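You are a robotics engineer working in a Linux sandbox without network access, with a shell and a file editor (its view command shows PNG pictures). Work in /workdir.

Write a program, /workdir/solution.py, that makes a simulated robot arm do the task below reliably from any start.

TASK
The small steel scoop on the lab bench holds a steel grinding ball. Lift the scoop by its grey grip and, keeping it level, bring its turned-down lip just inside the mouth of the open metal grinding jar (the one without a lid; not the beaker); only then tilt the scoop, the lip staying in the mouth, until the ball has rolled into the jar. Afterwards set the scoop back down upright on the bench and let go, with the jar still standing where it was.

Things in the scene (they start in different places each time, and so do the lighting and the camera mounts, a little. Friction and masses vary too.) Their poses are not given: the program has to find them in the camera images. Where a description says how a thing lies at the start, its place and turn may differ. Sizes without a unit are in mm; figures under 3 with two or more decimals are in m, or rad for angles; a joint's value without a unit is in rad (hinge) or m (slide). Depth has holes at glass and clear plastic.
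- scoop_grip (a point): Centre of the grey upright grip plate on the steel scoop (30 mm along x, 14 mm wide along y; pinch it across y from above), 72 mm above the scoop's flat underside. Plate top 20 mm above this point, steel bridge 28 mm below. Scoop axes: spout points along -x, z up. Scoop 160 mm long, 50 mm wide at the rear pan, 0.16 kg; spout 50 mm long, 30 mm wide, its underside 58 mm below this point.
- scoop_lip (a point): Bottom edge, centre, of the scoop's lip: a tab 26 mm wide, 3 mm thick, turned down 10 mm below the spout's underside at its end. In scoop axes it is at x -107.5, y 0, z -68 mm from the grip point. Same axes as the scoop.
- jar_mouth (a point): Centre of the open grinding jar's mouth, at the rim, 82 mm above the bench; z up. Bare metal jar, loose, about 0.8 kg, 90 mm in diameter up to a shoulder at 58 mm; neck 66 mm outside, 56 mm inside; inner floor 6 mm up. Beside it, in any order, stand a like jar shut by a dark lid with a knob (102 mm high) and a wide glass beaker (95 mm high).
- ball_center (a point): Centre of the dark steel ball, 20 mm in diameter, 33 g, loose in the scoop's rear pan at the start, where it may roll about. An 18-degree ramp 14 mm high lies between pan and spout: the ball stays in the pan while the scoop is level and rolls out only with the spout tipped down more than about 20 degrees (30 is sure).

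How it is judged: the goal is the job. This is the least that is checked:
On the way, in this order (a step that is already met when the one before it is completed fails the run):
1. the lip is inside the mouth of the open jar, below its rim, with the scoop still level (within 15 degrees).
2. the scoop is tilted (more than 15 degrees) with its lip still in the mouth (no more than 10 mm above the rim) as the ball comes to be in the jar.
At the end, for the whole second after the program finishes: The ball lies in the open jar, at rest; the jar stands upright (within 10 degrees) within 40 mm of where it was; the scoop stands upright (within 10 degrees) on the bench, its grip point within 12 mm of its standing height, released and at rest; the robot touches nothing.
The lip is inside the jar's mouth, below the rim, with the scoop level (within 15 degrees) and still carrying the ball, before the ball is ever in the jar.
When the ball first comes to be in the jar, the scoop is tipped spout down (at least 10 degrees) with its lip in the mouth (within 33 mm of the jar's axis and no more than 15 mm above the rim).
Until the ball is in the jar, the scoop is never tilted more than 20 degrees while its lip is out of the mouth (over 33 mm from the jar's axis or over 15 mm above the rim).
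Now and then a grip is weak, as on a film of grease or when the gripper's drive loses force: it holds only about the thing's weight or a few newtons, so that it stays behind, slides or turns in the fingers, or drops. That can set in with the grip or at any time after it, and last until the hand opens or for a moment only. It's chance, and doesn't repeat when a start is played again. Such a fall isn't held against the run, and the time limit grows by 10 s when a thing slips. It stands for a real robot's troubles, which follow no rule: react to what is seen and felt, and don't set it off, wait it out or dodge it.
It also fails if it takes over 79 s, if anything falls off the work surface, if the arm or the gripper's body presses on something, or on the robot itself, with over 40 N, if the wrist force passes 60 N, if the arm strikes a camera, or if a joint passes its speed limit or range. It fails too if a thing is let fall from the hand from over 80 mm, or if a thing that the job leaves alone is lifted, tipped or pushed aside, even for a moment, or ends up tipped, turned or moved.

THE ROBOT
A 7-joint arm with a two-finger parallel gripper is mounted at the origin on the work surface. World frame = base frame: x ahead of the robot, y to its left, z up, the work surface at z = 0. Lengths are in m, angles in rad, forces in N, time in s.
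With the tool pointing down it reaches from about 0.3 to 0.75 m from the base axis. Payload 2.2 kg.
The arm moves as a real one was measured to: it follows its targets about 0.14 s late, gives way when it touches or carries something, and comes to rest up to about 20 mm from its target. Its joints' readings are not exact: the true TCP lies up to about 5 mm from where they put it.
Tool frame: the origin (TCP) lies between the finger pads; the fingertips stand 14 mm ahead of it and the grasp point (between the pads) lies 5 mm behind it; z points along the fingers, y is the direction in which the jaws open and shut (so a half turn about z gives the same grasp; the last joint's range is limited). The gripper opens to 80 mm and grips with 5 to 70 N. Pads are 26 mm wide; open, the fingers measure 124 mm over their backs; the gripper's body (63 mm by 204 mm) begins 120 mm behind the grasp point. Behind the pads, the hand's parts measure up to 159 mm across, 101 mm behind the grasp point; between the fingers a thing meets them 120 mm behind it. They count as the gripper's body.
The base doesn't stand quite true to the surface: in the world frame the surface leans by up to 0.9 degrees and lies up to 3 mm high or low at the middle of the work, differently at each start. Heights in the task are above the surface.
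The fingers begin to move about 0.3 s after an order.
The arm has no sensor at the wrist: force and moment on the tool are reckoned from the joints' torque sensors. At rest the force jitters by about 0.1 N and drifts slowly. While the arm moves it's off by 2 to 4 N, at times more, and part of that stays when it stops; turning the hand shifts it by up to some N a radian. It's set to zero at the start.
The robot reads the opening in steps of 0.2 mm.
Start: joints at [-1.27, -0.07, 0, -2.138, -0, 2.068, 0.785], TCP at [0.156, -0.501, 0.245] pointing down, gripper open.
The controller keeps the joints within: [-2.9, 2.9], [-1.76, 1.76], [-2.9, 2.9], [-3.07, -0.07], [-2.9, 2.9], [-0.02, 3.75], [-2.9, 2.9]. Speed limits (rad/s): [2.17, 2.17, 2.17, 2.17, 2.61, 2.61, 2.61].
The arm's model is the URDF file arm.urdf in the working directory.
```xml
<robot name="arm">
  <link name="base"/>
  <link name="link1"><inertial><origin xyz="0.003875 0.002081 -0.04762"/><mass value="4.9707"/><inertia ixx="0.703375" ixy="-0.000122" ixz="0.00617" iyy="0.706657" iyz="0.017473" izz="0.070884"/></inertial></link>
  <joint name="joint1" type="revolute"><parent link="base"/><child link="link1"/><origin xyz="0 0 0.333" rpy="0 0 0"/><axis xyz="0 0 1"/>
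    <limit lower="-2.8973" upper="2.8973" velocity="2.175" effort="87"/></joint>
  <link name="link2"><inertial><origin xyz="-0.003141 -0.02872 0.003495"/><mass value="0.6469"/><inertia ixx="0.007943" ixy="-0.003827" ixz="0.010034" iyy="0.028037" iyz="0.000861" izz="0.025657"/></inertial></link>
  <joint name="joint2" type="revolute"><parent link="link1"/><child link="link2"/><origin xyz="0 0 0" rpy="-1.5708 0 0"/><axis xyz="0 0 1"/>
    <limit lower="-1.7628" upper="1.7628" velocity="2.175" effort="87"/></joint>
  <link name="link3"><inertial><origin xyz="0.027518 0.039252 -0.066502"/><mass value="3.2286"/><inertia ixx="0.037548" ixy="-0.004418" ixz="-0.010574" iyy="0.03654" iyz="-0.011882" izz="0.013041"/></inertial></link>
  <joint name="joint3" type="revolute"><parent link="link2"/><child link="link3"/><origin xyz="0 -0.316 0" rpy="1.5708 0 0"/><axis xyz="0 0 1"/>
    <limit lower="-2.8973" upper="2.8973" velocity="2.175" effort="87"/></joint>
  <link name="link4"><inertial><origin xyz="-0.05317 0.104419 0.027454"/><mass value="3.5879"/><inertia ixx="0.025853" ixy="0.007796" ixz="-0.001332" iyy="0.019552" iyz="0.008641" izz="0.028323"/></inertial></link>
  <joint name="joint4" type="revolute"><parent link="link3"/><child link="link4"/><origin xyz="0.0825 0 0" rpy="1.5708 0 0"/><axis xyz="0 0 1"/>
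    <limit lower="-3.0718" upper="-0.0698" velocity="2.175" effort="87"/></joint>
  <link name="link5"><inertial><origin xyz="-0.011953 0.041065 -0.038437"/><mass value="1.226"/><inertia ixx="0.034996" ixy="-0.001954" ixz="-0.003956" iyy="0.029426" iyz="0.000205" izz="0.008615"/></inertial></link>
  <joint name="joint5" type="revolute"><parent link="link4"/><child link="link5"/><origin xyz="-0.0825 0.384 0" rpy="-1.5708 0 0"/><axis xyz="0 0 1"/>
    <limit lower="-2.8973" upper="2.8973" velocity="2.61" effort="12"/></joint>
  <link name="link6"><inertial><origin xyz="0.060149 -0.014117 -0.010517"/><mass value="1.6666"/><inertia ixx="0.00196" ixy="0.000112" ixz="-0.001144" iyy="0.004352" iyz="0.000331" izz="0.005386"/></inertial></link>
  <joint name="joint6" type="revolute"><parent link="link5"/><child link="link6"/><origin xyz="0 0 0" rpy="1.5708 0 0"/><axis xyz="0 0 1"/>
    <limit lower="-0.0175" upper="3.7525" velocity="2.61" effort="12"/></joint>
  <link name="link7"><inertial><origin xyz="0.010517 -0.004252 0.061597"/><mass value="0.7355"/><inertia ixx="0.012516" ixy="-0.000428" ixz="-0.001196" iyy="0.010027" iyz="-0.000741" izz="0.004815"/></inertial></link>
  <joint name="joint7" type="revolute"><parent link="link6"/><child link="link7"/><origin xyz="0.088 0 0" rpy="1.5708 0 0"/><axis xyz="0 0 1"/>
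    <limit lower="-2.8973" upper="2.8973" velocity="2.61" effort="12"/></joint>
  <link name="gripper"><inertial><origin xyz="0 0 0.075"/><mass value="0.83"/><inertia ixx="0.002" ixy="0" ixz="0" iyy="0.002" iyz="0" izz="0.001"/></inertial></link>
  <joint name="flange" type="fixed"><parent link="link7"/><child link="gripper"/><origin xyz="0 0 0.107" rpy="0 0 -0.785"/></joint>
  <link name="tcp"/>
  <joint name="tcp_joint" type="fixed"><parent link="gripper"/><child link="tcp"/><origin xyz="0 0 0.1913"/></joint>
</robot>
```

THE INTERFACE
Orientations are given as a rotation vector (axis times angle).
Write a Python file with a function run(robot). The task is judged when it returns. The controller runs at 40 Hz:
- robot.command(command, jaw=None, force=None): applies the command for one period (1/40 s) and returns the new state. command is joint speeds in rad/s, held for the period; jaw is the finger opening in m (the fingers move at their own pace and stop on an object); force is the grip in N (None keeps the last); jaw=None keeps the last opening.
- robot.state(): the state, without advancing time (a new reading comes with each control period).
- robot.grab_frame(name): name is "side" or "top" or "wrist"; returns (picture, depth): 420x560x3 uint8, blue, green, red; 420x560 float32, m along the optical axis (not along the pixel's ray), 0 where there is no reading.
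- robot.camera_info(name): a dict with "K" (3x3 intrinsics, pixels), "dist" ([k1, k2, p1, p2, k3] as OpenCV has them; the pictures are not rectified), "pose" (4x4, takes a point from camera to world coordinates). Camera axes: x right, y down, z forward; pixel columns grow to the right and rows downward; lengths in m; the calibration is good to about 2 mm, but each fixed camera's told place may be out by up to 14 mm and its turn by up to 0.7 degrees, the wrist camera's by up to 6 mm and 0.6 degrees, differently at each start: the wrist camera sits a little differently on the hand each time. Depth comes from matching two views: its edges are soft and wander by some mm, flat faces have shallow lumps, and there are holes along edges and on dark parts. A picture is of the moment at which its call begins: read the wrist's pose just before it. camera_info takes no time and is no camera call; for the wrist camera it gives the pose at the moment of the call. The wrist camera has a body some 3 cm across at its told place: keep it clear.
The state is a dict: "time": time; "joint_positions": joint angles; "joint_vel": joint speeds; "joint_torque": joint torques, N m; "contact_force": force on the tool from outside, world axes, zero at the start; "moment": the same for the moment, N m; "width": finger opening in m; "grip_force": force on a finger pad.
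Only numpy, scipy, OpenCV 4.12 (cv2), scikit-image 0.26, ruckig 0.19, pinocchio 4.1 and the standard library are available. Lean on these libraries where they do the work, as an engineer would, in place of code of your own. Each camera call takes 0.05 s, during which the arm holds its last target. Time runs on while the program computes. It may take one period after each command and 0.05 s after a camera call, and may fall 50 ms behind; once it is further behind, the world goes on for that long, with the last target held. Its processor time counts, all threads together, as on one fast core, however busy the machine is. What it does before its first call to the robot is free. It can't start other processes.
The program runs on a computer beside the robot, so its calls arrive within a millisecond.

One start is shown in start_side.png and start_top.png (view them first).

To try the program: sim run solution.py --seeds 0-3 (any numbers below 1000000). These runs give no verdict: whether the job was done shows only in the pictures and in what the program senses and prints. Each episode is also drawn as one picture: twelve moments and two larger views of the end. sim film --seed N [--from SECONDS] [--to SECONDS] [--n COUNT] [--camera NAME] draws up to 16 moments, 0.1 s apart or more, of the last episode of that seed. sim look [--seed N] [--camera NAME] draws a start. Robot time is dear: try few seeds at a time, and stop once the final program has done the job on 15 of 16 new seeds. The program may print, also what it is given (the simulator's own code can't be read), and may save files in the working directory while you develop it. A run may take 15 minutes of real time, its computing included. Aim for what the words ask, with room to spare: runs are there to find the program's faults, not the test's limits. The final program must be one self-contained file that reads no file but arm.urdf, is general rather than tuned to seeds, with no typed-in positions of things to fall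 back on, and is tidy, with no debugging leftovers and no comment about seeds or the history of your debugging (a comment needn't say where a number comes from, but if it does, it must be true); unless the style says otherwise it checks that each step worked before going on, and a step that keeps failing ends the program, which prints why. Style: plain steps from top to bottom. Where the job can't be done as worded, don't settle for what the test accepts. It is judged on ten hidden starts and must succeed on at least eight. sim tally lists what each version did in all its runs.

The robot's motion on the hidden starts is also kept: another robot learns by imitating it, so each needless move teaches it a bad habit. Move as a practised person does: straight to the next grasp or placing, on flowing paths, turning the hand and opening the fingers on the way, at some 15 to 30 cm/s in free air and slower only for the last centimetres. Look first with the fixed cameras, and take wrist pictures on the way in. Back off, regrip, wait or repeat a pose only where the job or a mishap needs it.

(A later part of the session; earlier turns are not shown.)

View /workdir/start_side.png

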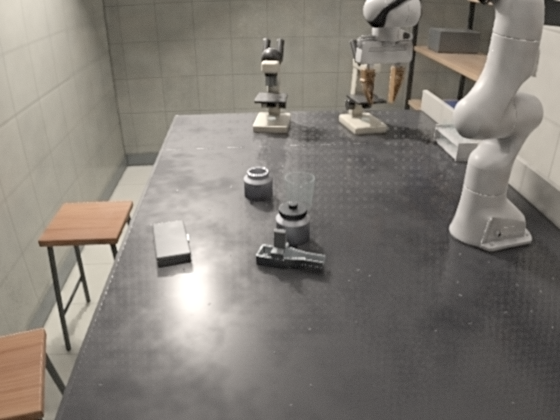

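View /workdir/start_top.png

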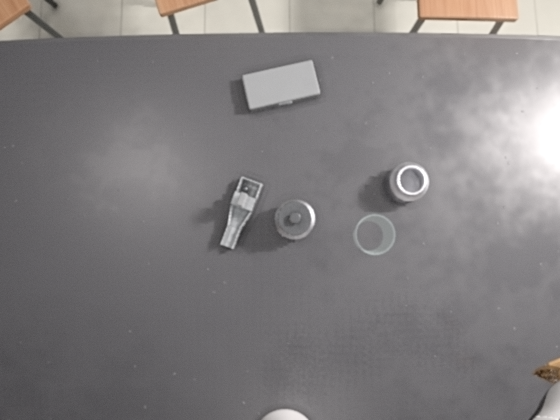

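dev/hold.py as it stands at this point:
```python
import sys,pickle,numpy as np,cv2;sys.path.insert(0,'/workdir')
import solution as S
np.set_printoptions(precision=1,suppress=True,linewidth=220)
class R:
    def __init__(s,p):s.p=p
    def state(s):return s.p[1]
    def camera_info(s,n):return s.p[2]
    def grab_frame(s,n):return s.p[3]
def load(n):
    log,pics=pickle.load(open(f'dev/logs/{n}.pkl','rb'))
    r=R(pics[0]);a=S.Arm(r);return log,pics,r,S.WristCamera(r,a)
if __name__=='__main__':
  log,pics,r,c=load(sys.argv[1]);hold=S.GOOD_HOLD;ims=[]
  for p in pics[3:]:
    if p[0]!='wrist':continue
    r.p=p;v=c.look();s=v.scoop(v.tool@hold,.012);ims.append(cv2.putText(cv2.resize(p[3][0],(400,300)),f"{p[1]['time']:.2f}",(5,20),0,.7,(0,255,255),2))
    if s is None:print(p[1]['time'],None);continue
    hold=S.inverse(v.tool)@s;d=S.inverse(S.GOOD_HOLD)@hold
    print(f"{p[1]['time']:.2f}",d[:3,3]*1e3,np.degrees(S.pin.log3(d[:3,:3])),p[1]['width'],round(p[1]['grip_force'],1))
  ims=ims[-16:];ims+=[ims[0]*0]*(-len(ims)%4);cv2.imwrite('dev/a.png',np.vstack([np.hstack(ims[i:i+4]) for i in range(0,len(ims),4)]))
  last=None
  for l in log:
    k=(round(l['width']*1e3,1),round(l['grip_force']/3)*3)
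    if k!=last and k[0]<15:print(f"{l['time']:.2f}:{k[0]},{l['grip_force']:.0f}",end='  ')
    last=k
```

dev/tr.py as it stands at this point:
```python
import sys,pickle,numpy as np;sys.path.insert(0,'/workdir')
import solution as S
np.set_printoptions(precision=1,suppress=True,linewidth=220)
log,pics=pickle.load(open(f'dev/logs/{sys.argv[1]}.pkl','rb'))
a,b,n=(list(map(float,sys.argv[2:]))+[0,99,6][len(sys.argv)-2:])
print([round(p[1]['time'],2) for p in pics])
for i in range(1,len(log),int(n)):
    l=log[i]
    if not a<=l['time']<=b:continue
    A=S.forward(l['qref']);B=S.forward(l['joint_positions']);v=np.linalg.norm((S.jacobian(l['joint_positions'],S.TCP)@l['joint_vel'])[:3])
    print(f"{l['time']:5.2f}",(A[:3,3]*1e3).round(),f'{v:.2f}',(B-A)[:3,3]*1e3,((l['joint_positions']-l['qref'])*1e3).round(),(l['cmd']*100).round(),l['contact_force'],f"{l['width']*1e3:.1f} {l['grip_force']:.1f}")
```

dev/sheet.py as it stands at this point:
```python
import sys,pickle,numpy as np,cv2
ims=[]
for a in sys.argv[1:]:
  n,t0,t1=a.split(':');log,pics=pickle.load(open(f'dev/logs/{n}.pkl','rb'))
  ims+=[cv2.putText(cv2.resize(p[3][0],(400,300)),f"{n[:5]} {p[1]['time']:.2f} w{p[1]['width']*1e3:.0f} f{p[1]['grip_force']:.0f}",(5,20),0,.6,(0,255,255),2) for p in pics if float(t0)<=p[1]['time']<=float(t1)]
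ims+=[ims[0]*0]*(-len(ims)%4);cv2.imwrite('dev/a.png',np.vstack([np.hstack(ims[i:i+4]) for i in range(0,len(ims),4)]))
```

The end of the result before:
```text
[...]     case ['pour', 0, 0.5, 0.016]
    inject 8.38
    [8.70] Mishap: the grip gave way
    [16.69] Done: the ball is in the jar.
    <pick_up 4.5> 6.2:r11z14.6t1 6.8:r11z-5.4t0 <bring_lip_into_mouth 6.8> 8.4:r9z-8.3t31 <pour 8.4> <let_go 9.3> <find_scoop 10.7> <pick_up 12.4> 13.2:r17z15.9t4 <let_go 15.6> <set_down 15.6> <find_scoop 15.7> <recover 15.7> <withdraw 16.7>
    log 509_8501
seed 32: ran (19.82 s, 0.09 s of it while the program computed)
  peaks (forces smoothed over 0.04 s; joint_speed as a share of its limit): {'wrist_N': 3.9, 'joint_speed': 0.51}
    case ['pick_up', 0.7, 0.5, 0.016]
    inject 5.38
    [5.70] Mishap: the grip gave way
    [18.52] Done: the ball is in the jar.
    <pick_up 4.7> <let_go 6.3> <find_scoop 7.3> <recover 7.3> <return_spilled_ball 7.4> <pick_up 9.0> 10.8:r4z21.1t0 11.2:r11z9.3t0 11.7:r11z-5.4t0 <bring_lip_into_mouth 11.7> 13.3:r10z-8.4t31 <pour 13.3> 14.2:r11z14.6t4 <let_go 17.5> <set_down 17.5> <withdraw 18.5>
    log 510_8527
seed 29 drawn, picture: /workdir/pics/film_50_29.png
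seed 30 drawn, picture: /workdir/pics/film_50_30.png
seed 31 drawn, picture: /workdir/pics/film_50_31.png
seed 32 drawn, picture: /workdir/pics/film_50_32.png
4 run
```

```bash
cd /workdir; python3 dev/hold.py 31301_8396; echo; python3 dev/hold.py 502_8518; python3 dev/tr.py 502_8518 11 15 6;  python3 dev/sheet.py 502_8518:9:16 506_8576:9:18.5
```

View /workdir/dev/a.png

View /workdir/pics/film_50_30.png

```text

[0.0, 0.05, 2.92, 4.33, 4.67, 5.33, 6.25, 7.08, 7.55, 8.07, 9.28, 10.83, 11.38, 12.76, 13.18, 13.28, 13.81, 14.26, 14.48, 14.66]
11.13 [720. -45. 127.] 0.09 [ 3.3 -0.8 -1.5] [ -1.  18.   1.  28.  -3. -16.   2.] [   7.  -91.   -8. -143.   -9.  122.   10.] [ -1.7 -11.8  -1.5] 11.9 45.0
11.28 [716. -44. 144.] 0.14 [ 3.2  1.  -1.6] [-1. 13.  3. 17. -2. -6.  3.] [  5. -38.  -6. -57. -14.  78.  14.] [ -1.4 -11.4  -3.3] 11.9 45.0
11.48 [710. -43. 164.] 0.09 [-4.9  0.9  1.8] [ -2. -16.   3. -19.  -2.   2.   3.] [-6. 47.  7. 52. -6.  1.  3.] [ -4.2 -10.8  -0.9] 11.9 45.0
11.63 [709. -43. 168.] 0.02 [-4.3  0.2  2.8] [ -2. -18.   2. -22.  -3.   8.   3.] [ 12.   8.  -0.  31.  11. -61.   7.] [ -3.1 -11.2  -1.2] 11.9 45.0
11.78 [709. -37. 168.] 0.08 [-0.1 -1.4 -0.8] [-3.  0.  0. -2. -0.  3. -2.] [ 20. -61.   6. -71. -20.  16.  36.] [ -1.8 -10.6  -2.5] 11.9 45.0
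11.93 [709. -18. 168.] 0.18 [ 1.1 -2.3 -1.3] [-1.  4. -2.  2. -2.  3.  0.] [22.  5.  4.  6. -1. -7. 30.] [ -1.1 -12.2  -1.5] 11.9 45.0
12.08 [709.  10. 168.] 0.21 [ 0.6 -0.  -0.3] [ 1.  1. -1.  1. -1.  2.  3.] [22. 30. -0. 31. -7. -1. 28.] [ -2.7 -10.   -1.2] 11.9 45.0
12.23 [709.  37. 166.] 0.15 [-0.8  0.2  0.9] [ 3. -3. -2. -3. -1. -1.  4.] [10. 23.  1. -6. -5. 31. 17.] [ -1.3 -10.   -0.3] 11.9 45.0
12.38 [709.  53. 153.] 0.14 [-0.7  0.4  3.5] [ 4. -6. -3.  1. -0. -8.  3.] [  4.  23.  -3. -17.  -4.  42.   6.] [-3.6 -8.6  0.6] 11.9 45.0
12.53 [709.  57. 128.] 0.21 [0.1 0.7 1.7] [ 2. -2. -1.  1. -0. -3.  1.] [-1. 23.  0. -5. -5. 30.  6.] [-2.7 -9.3 -0.6] 11.9 45.0
12.68 [709.  57. 101.] 0.17 [-0.4  1.7 -1.4] [ 1.  2.  1.  0. -1.  1.  1.] [ 1. 12. -4. -3. -3. 18.  3.] [ -2.  -11.3  -3.1] 11.9 45.0
12.88 [709.  57.  78.] 0.05 [ 0.7  1.  -0.5] [ 1.  3.  1.  3.  2.  1. -1.] [-2. 15.  2.  0. -4. 11.  4.] [-1.7 -9.7 -1.7] 11.9 45.0
13.03 [709.  57.  72.] 0.02 [0.6 1.1 0.4] [ 1.  1.  1.  3.  2. -2. -2.] [-1. -8.  1. -6.  6. -3. -6.] [ -3.4 -10.5  -1.2] 11.9 45.0
13.18 [709.  57.  71.] 0.00 [0.8 1.2 0.7] [ 1.  1.  1.  3.  3. -1. -3.] [-1.  1.  0.  1. -1. -0.  1.] [ -2.2 -11.    0.2] 11.9 45.0
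13.43 [709.  57.  72.] 0.00 [ 0.8  1.2 -0. ] [ 1.  2.  0.  2.  3.  1. -3.] [ -1.  -5.   1.  -1.   5. -12.  -6.] [ -1.8 -10.9  -1.4] 11.9 45.0
13.58 [709.  57.  74.] 0.01 [ 0.4  0.9 -1.4] [ 1.  4. -0.  2.  2.  1. -2.] [ 0.  1. -0.  1. -4. 15.  4.] [ -2.6 -11.1  -1.5] 11.9 45.0
13.73 [709.  57.  74.] 0.01 [ 0.4  0.6 -1.3] [ 1.  3. -1. -0.  1.  4. -0.] [-13.  38.  13.  56.  41. -33. -42.] [ -2.4 -10.1  -1.9] 11.9 45.0
13.93 [708.  57.  74.] 0.01 [-1.4 -1.9  0.8] [ 1. -6. -3. -8. -9.  2. 10.] [ 7. 14. -5. -0.  8.  9. -6.] [ -1.9 -11.2  -1.2] 11.9 45.0
14.08 [708.  57.  70.] 0.03 [ 0.3 -0.8  2.8] [ 0. -5. -1.  0. -2. -4.  2.] [  2. -17.  -3. -25.  -4.   7.   6.] [ -3.3 -11.4   2.3] 11.9 45.0
14.23 [708.  57.  69.] 0.00 [ 1.9 -0.4  3.8] [-0. -5. -0.  0. -2.  1.  2.] [ 1.  4. -1.  1.  2. -0. -2.] [ -3.3 -11.4   2.1] 11.9 45.0
14.43 [708.  57.  68.] 0.00 [ 1.9 -0.4  4.1] [-1. -5.  0.  0. -3.  1.  2.] [ 1.  5. -1.  2.  3. -3. -2.] [ -4.4 -11.3   3.6] 11.9 45.0
14.63 [708.  57.  69.] 0.00 [ 1.8 -0.4  3.9] [-1. -5.  1.  0. -3.  1.  3.] [ 1.  0. -1.  3.  2. -1. -1.] [ -4.3 -11.2   3.9] 11.9 45.0
14.83 [708.  57.  69.] 0.00 [ 1.7 -0.4  3.4] [-2. -4.  1.  0. -4.  1.  3.] [ 1.  2. -1.  2.  1.  4. -0.] [ -3.8 -11.2   3.6] 11.9 45.0
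Traceback (most recent call last):
  File "/workdir/dev/hold.py", line 16, in <module>
    r.p=p;v=c.look();s=v.scoop(v.tool@hold,.012);ims.append(cv2.putText(cv2.resize(p[3][0],(400,300)),f"{p[1]['time']:.2f}",(5,20),0,.7,(0,255,255),2))
                       ^^^^^^^
AttributeError: 'View' object has no attribute 'scoop'
Traceback (most recent call last):
  File "/workdir/dev/hold.py", line 16, in <module>
    r.p=p;v=c.look();s=v.scoop(v.tool@hold,.012);ims.append(cv2.putText(cv2.resize(p[3][0],(400,300)),f"{p[1]['time']:.2f}",(5,20),0,.7,(0,255,255),2))
                       ^^^^^^^
AttributeError: 'View' object has no attribute 'scoop'
```

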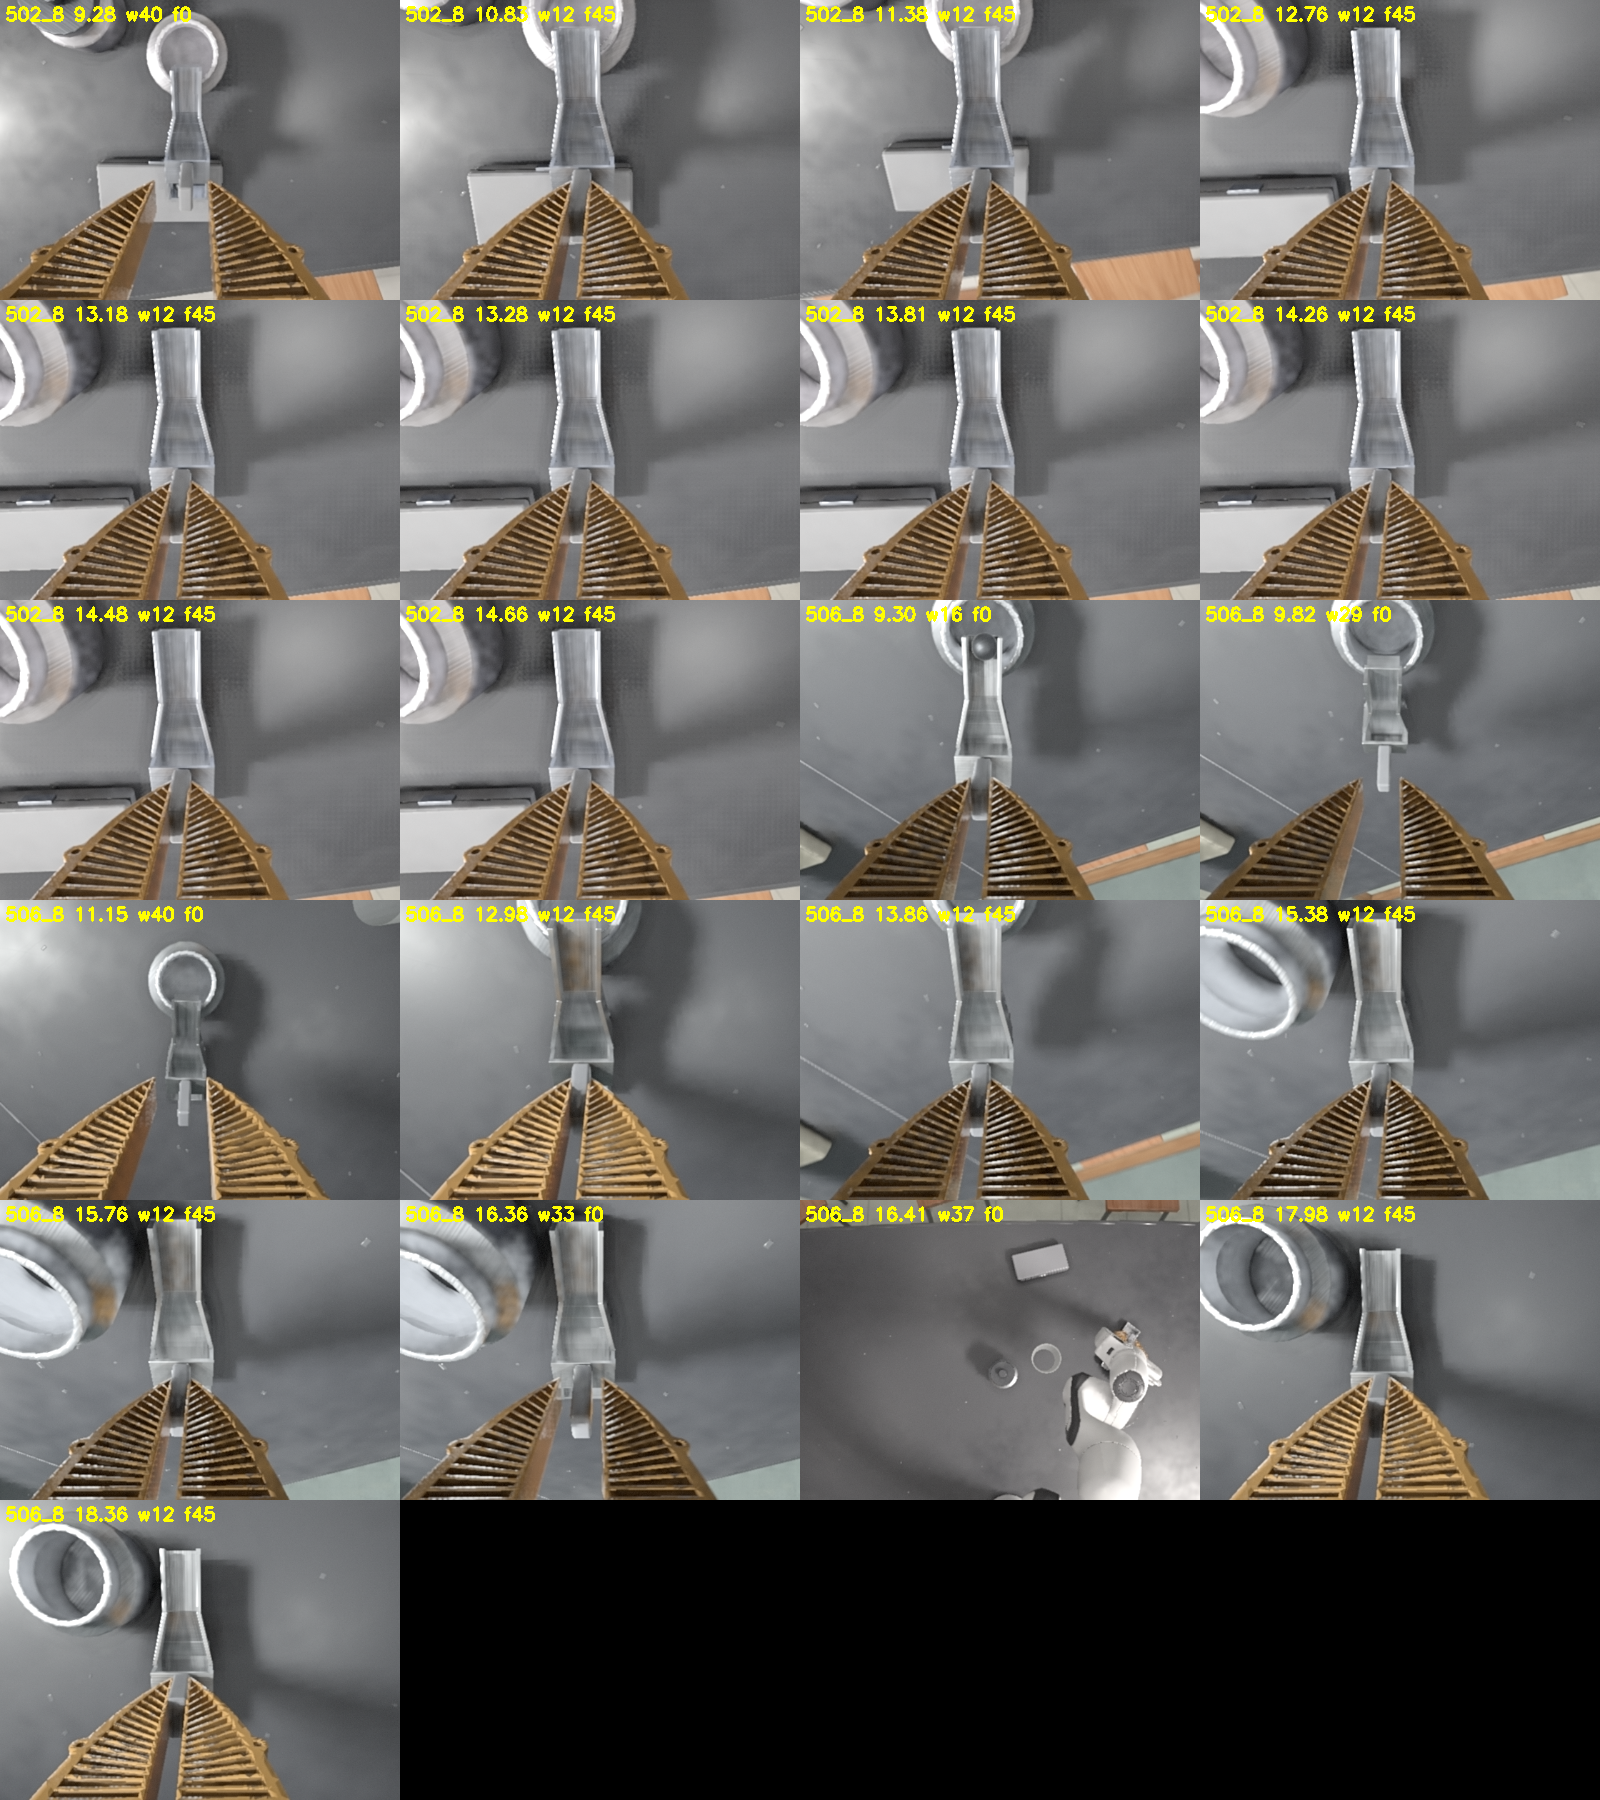

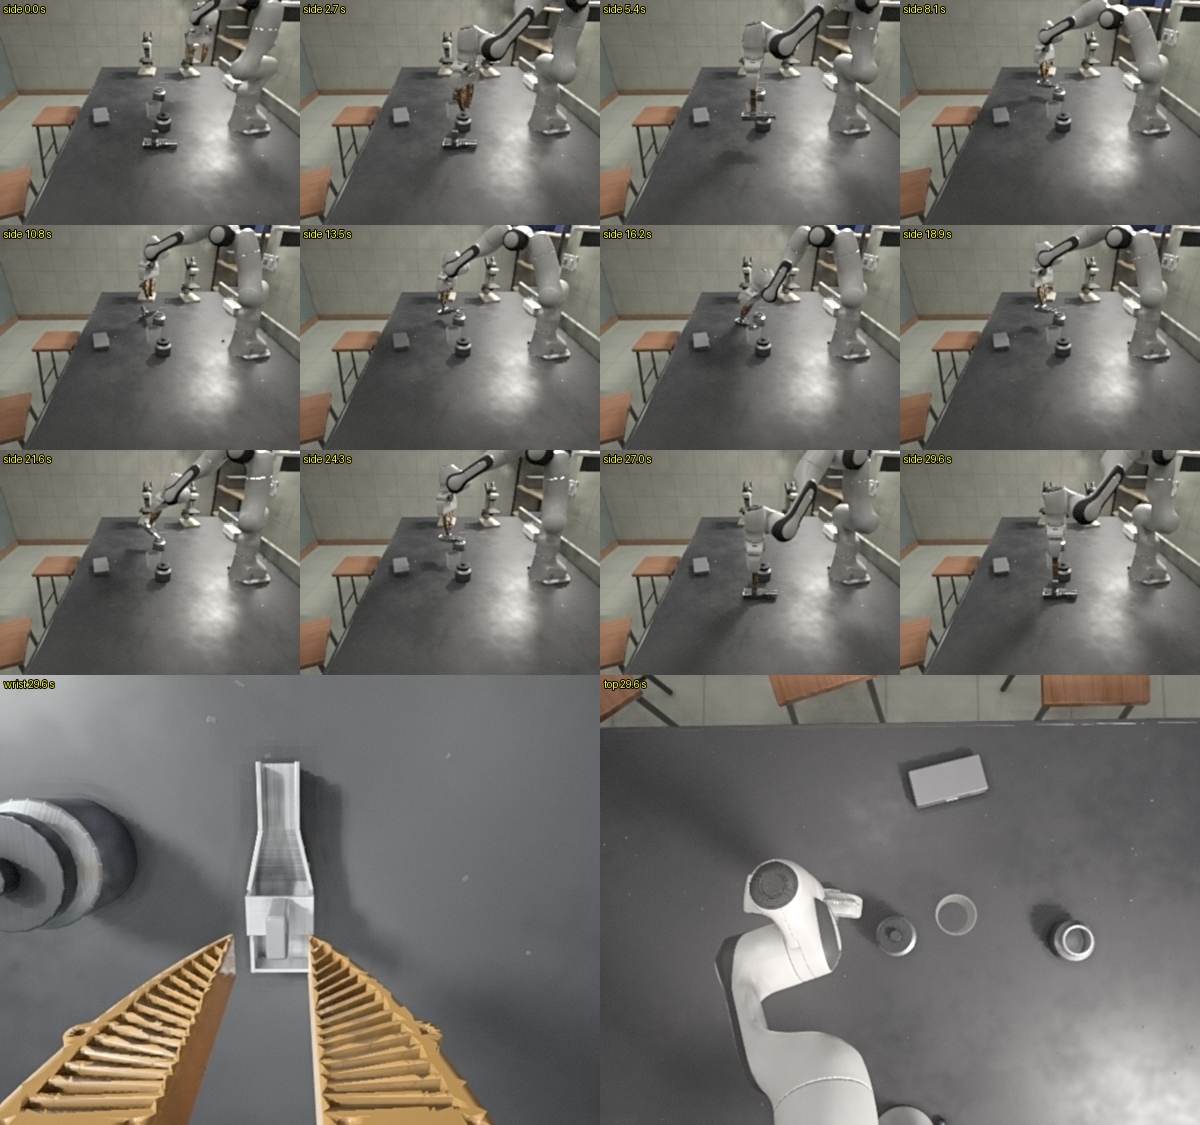

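```bash
cd /workdir; sed -i 's/v.scoop(v.tool@hold,.012)/v.scoop_in_fingers(v.tool@hold,np.ones(3)*9)/; s/,p\[1\]\[.width.\],round/,S.apply(hold,S.LIP)*1e3,"gap",np.array([v.bench.height(s[:3,3])-.072,v.bench.height(S.apply(s,S.SHAPE.underside)).min()])*1e3,np.degrees(S.tilt_of(s)).round(1),round/' dev/hold.py; python3 dev/hold.py 31301_8396; echo; python3 dev/hold.py 502_8518
```

```text
4.35 [-0.4 -0.2  0.5] [ 0.5  0.2 -0.1] [108.2   0.6  62.1] gap [-0.2 -0.5] 0.5 45.0
4.70 [-0.7  0.1  0.6] [ 0.2  0.1 -0. ] [108.3   0.4  62.1] gap [14.9 14.4] 0.2 45.0
5.38 [  0.4   0.6 -30.5] [0.4 0.3 0.2] [107.5   0.8  92.8] gap [83.1 82.6] 0.4 0.0
5.9 None
6.55 None
8.47 [ 2.1 -0.3  0.3] [ 0.2  0.5 -0.3] [106.    0.6  61.8] gap [-0.3 -0.6] 1.2 45.0
8.72 [ 2.3 -0.  -2.3] [ 0.2  0.8 -0.2] [106.2   0.6  63.8] gap [ 0.5 -0.1] 1.4 16.1
9.29 [ 2.1 -1.1 -5.9] [ 0.3  0.4 -0.3] [105.8  -0.2  68.3] gap [-0.2 -0.5] 1.3 0.0
10.19 [ 0.1 -0.2 -0.9] [-0.2  0.3  0.2] [107.7  -0.7  63.4] gap [-0.3 -0.5] 1.1 45.0
10.54 [-0.  -0.1 -0.9] [0.1 0.3 0.2] [107.9  -0.3  63.3] gap [12.3 11.9] 1.5 45.0
11.29 [ 0.1 -0.4 -5. ] [ 0.2  0.2 -0.3] [107.7   0.3  67.6] gap [110.7 110.3] 1.5 45.0
11.59 [-0.  -0.1 -5. ] [ 0.5  0.2 -0.1] [107.8   0.8  67.6] gap [114.4 113.8] 1.9 45.0
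12.09 [ 0.  -0.2 -5.1] [ 0.5  0.2 -0.1] [107.7   0.7  67.7] gap [114.8 114.3] 1.8 45.0
13.89 [-0.  -0.6 -5.1] [ 0.8  0.2 -0.2] [107.8   0.7  67.7] gap [111.5 111.4] 0.9 45.0
14.29 [-0.2 -0.3 -5.1] [ 0.5  0.2 -0.2] [107.9   0.7  67.7] gap [85.5 85.3] 0.5 45.0
14.79 [-0.1 -0.1 -5.2] [ 0.6  0.3 -0.2] [107.9   0.8  67.7] gap [72.4 72.2] 0.6 45.0
16.32 [-0.3 -0.5 -5. ] [ 0.6  0.4 -0.5] [108.3   1.1  67.2] gap [115.8  73.1] 30.9 45.0
17.24 [-0.1  0.3 -5.1] [0.  0.3 0. ] [108.    0.3  67.5] gap [100.6  96.5] 4.1 45.0
20.42 [-0.2  0.  -5.1] [ 0.3  0.4 -0.1] [108.1   0.6  67.4] gap [21.  20.4] 0.7 45.0
20.92 [ 0.   0.2 -5.1] [0.5 0.3 0.1] [107.9   0.8  67.5] gap [-0.2 -0.5] 0.6 45.0
22.3917 None
4.28:14.3,0  4.30:12.1,44  4.35:11.9,45  5.28:12.9,21  5.30:14.1,0  8.39:14.3,0  8.42:12.1,44  8.44:11.9,45  8.59:12.3,34  8.62:12.9,21  8.64:13.1,18  8.67:13.3,17  8.69:13.3,16  8.79:11.9,45  9.09:12.8,22  9.12:14.3,0  10.12:14.3,0  10.14:12.1,45  10.17:11.9,45  11.17:12.3,34  11.19:13.3,16  11.22:13.4,12  11.24:13.4,10  11.27:11.8,45  21.29:12.8,21  21.32:14.1,0  
4.33 [-0.1 -0.4  1.2] [-0.  -0.2  0.1] [107.3  -0.6  62.2] gap [ 0.2 -0.2] 0.3 45.0
4.67 [-0.3 -0.5  1.2] [-0.1 -0.2 -0.1] [107.5  -0.4  62.3] gap [14.  13.6] 0.3 45.0
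5.33 [-0.2 -0.6  1. ] [-0.3 -0.2 -0.2] [107.5  -0.5  62.2] gap [99.4 98.9] 0.5 45.0
6.25 [-0.2 -0.9  1. ] [ 0.3 -0.2 -0. ] [107.5  -0.6  62.4] gap [94.9 94.1] 0.1 45.0
7.08 [-0.3 -0.5  1. ] [ 0.3 -0.2  0. ] [107.5  -0.2  62.4] gap [71.6 70.6] 0.4 45.0
7.55 [  9.4  -0.2 -26.2] [-1.  13.6 -0.1] [111.1  -0.9  62. ] gap [55.8 49.2] 7.6 0.0
8.07 [ 16.7  -0.7 -43. ] [-0.3 22.8 -0.1] [108.8  -0.7  59.1] gap [43.4 31.9] 14.6 0.0
9.28 [ 22.6  -1.2 -86.2] [-0.5 14.6 -1.3] [ 98.6   1.  119.9] gap [43.4 32.2] 14.7 0.0
10.83 [-0.9  0.3 -2. ] [ 1.3 14.5  0.1] [122.    1.2  35.9] gap [43.9 32.3] 14.5 45.0
11.38 [ 0.4  0.1 -2.4] [ 0.2 14.6  0.7] [120.7  -1.1  36.2] gap [82.5 78.9] 3.9 45.0
12.76 [ 0.3 -2.8 -2.4] [-1.2 14.6 -1.7] [120.8  -0.5  36.2] gap [16.6 16.1] 0.9 45.0
13.18 [-5.2 -7.9  1.4] [-6.  12.9 -7.4] [124.6   1.   36.4] gap [2.5 0.5] 5.2 45.0
13.28 [ -4.8 -10.1   1.8] [-11.4  12.8 -11.6] [123.6   1.9  36.9] gap [ 2.9 -0.6] 9.8 45.0
13.81 [-2.7 -5.3 -0.7] [-0.3 13.8 -3. ] [123.2   0.5  36. ] gap [2.2 1.6] 0.4 45.0
14.26 [ -4.5 -10.1   1.6] [-10.9  12.3 -11.8] [122.9   2.5  38.1] gap [3.6 0.5] 9.4 45.0
14.48 [-4.8 -7.3  0.8] [-3.2 12.6 -5.5] [124.2   0.6  37.3] gap [2.8 2.2] 2.6 45.0
14.66 [-5.3 -9.7  1.8] [ -9.8  12.2 -10.9] [123.7   2.3  38. ] gap [3.6 0.7] 8.5 45.0
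4.25:14.3,1  4.28:12.3,45  4.30:12.1,45  4.40:11.9,45  7.45:12.9,21  7.47:14.1,1  10.76:14.3,0  10.78:12.1,43  10.81:11.9,45
```

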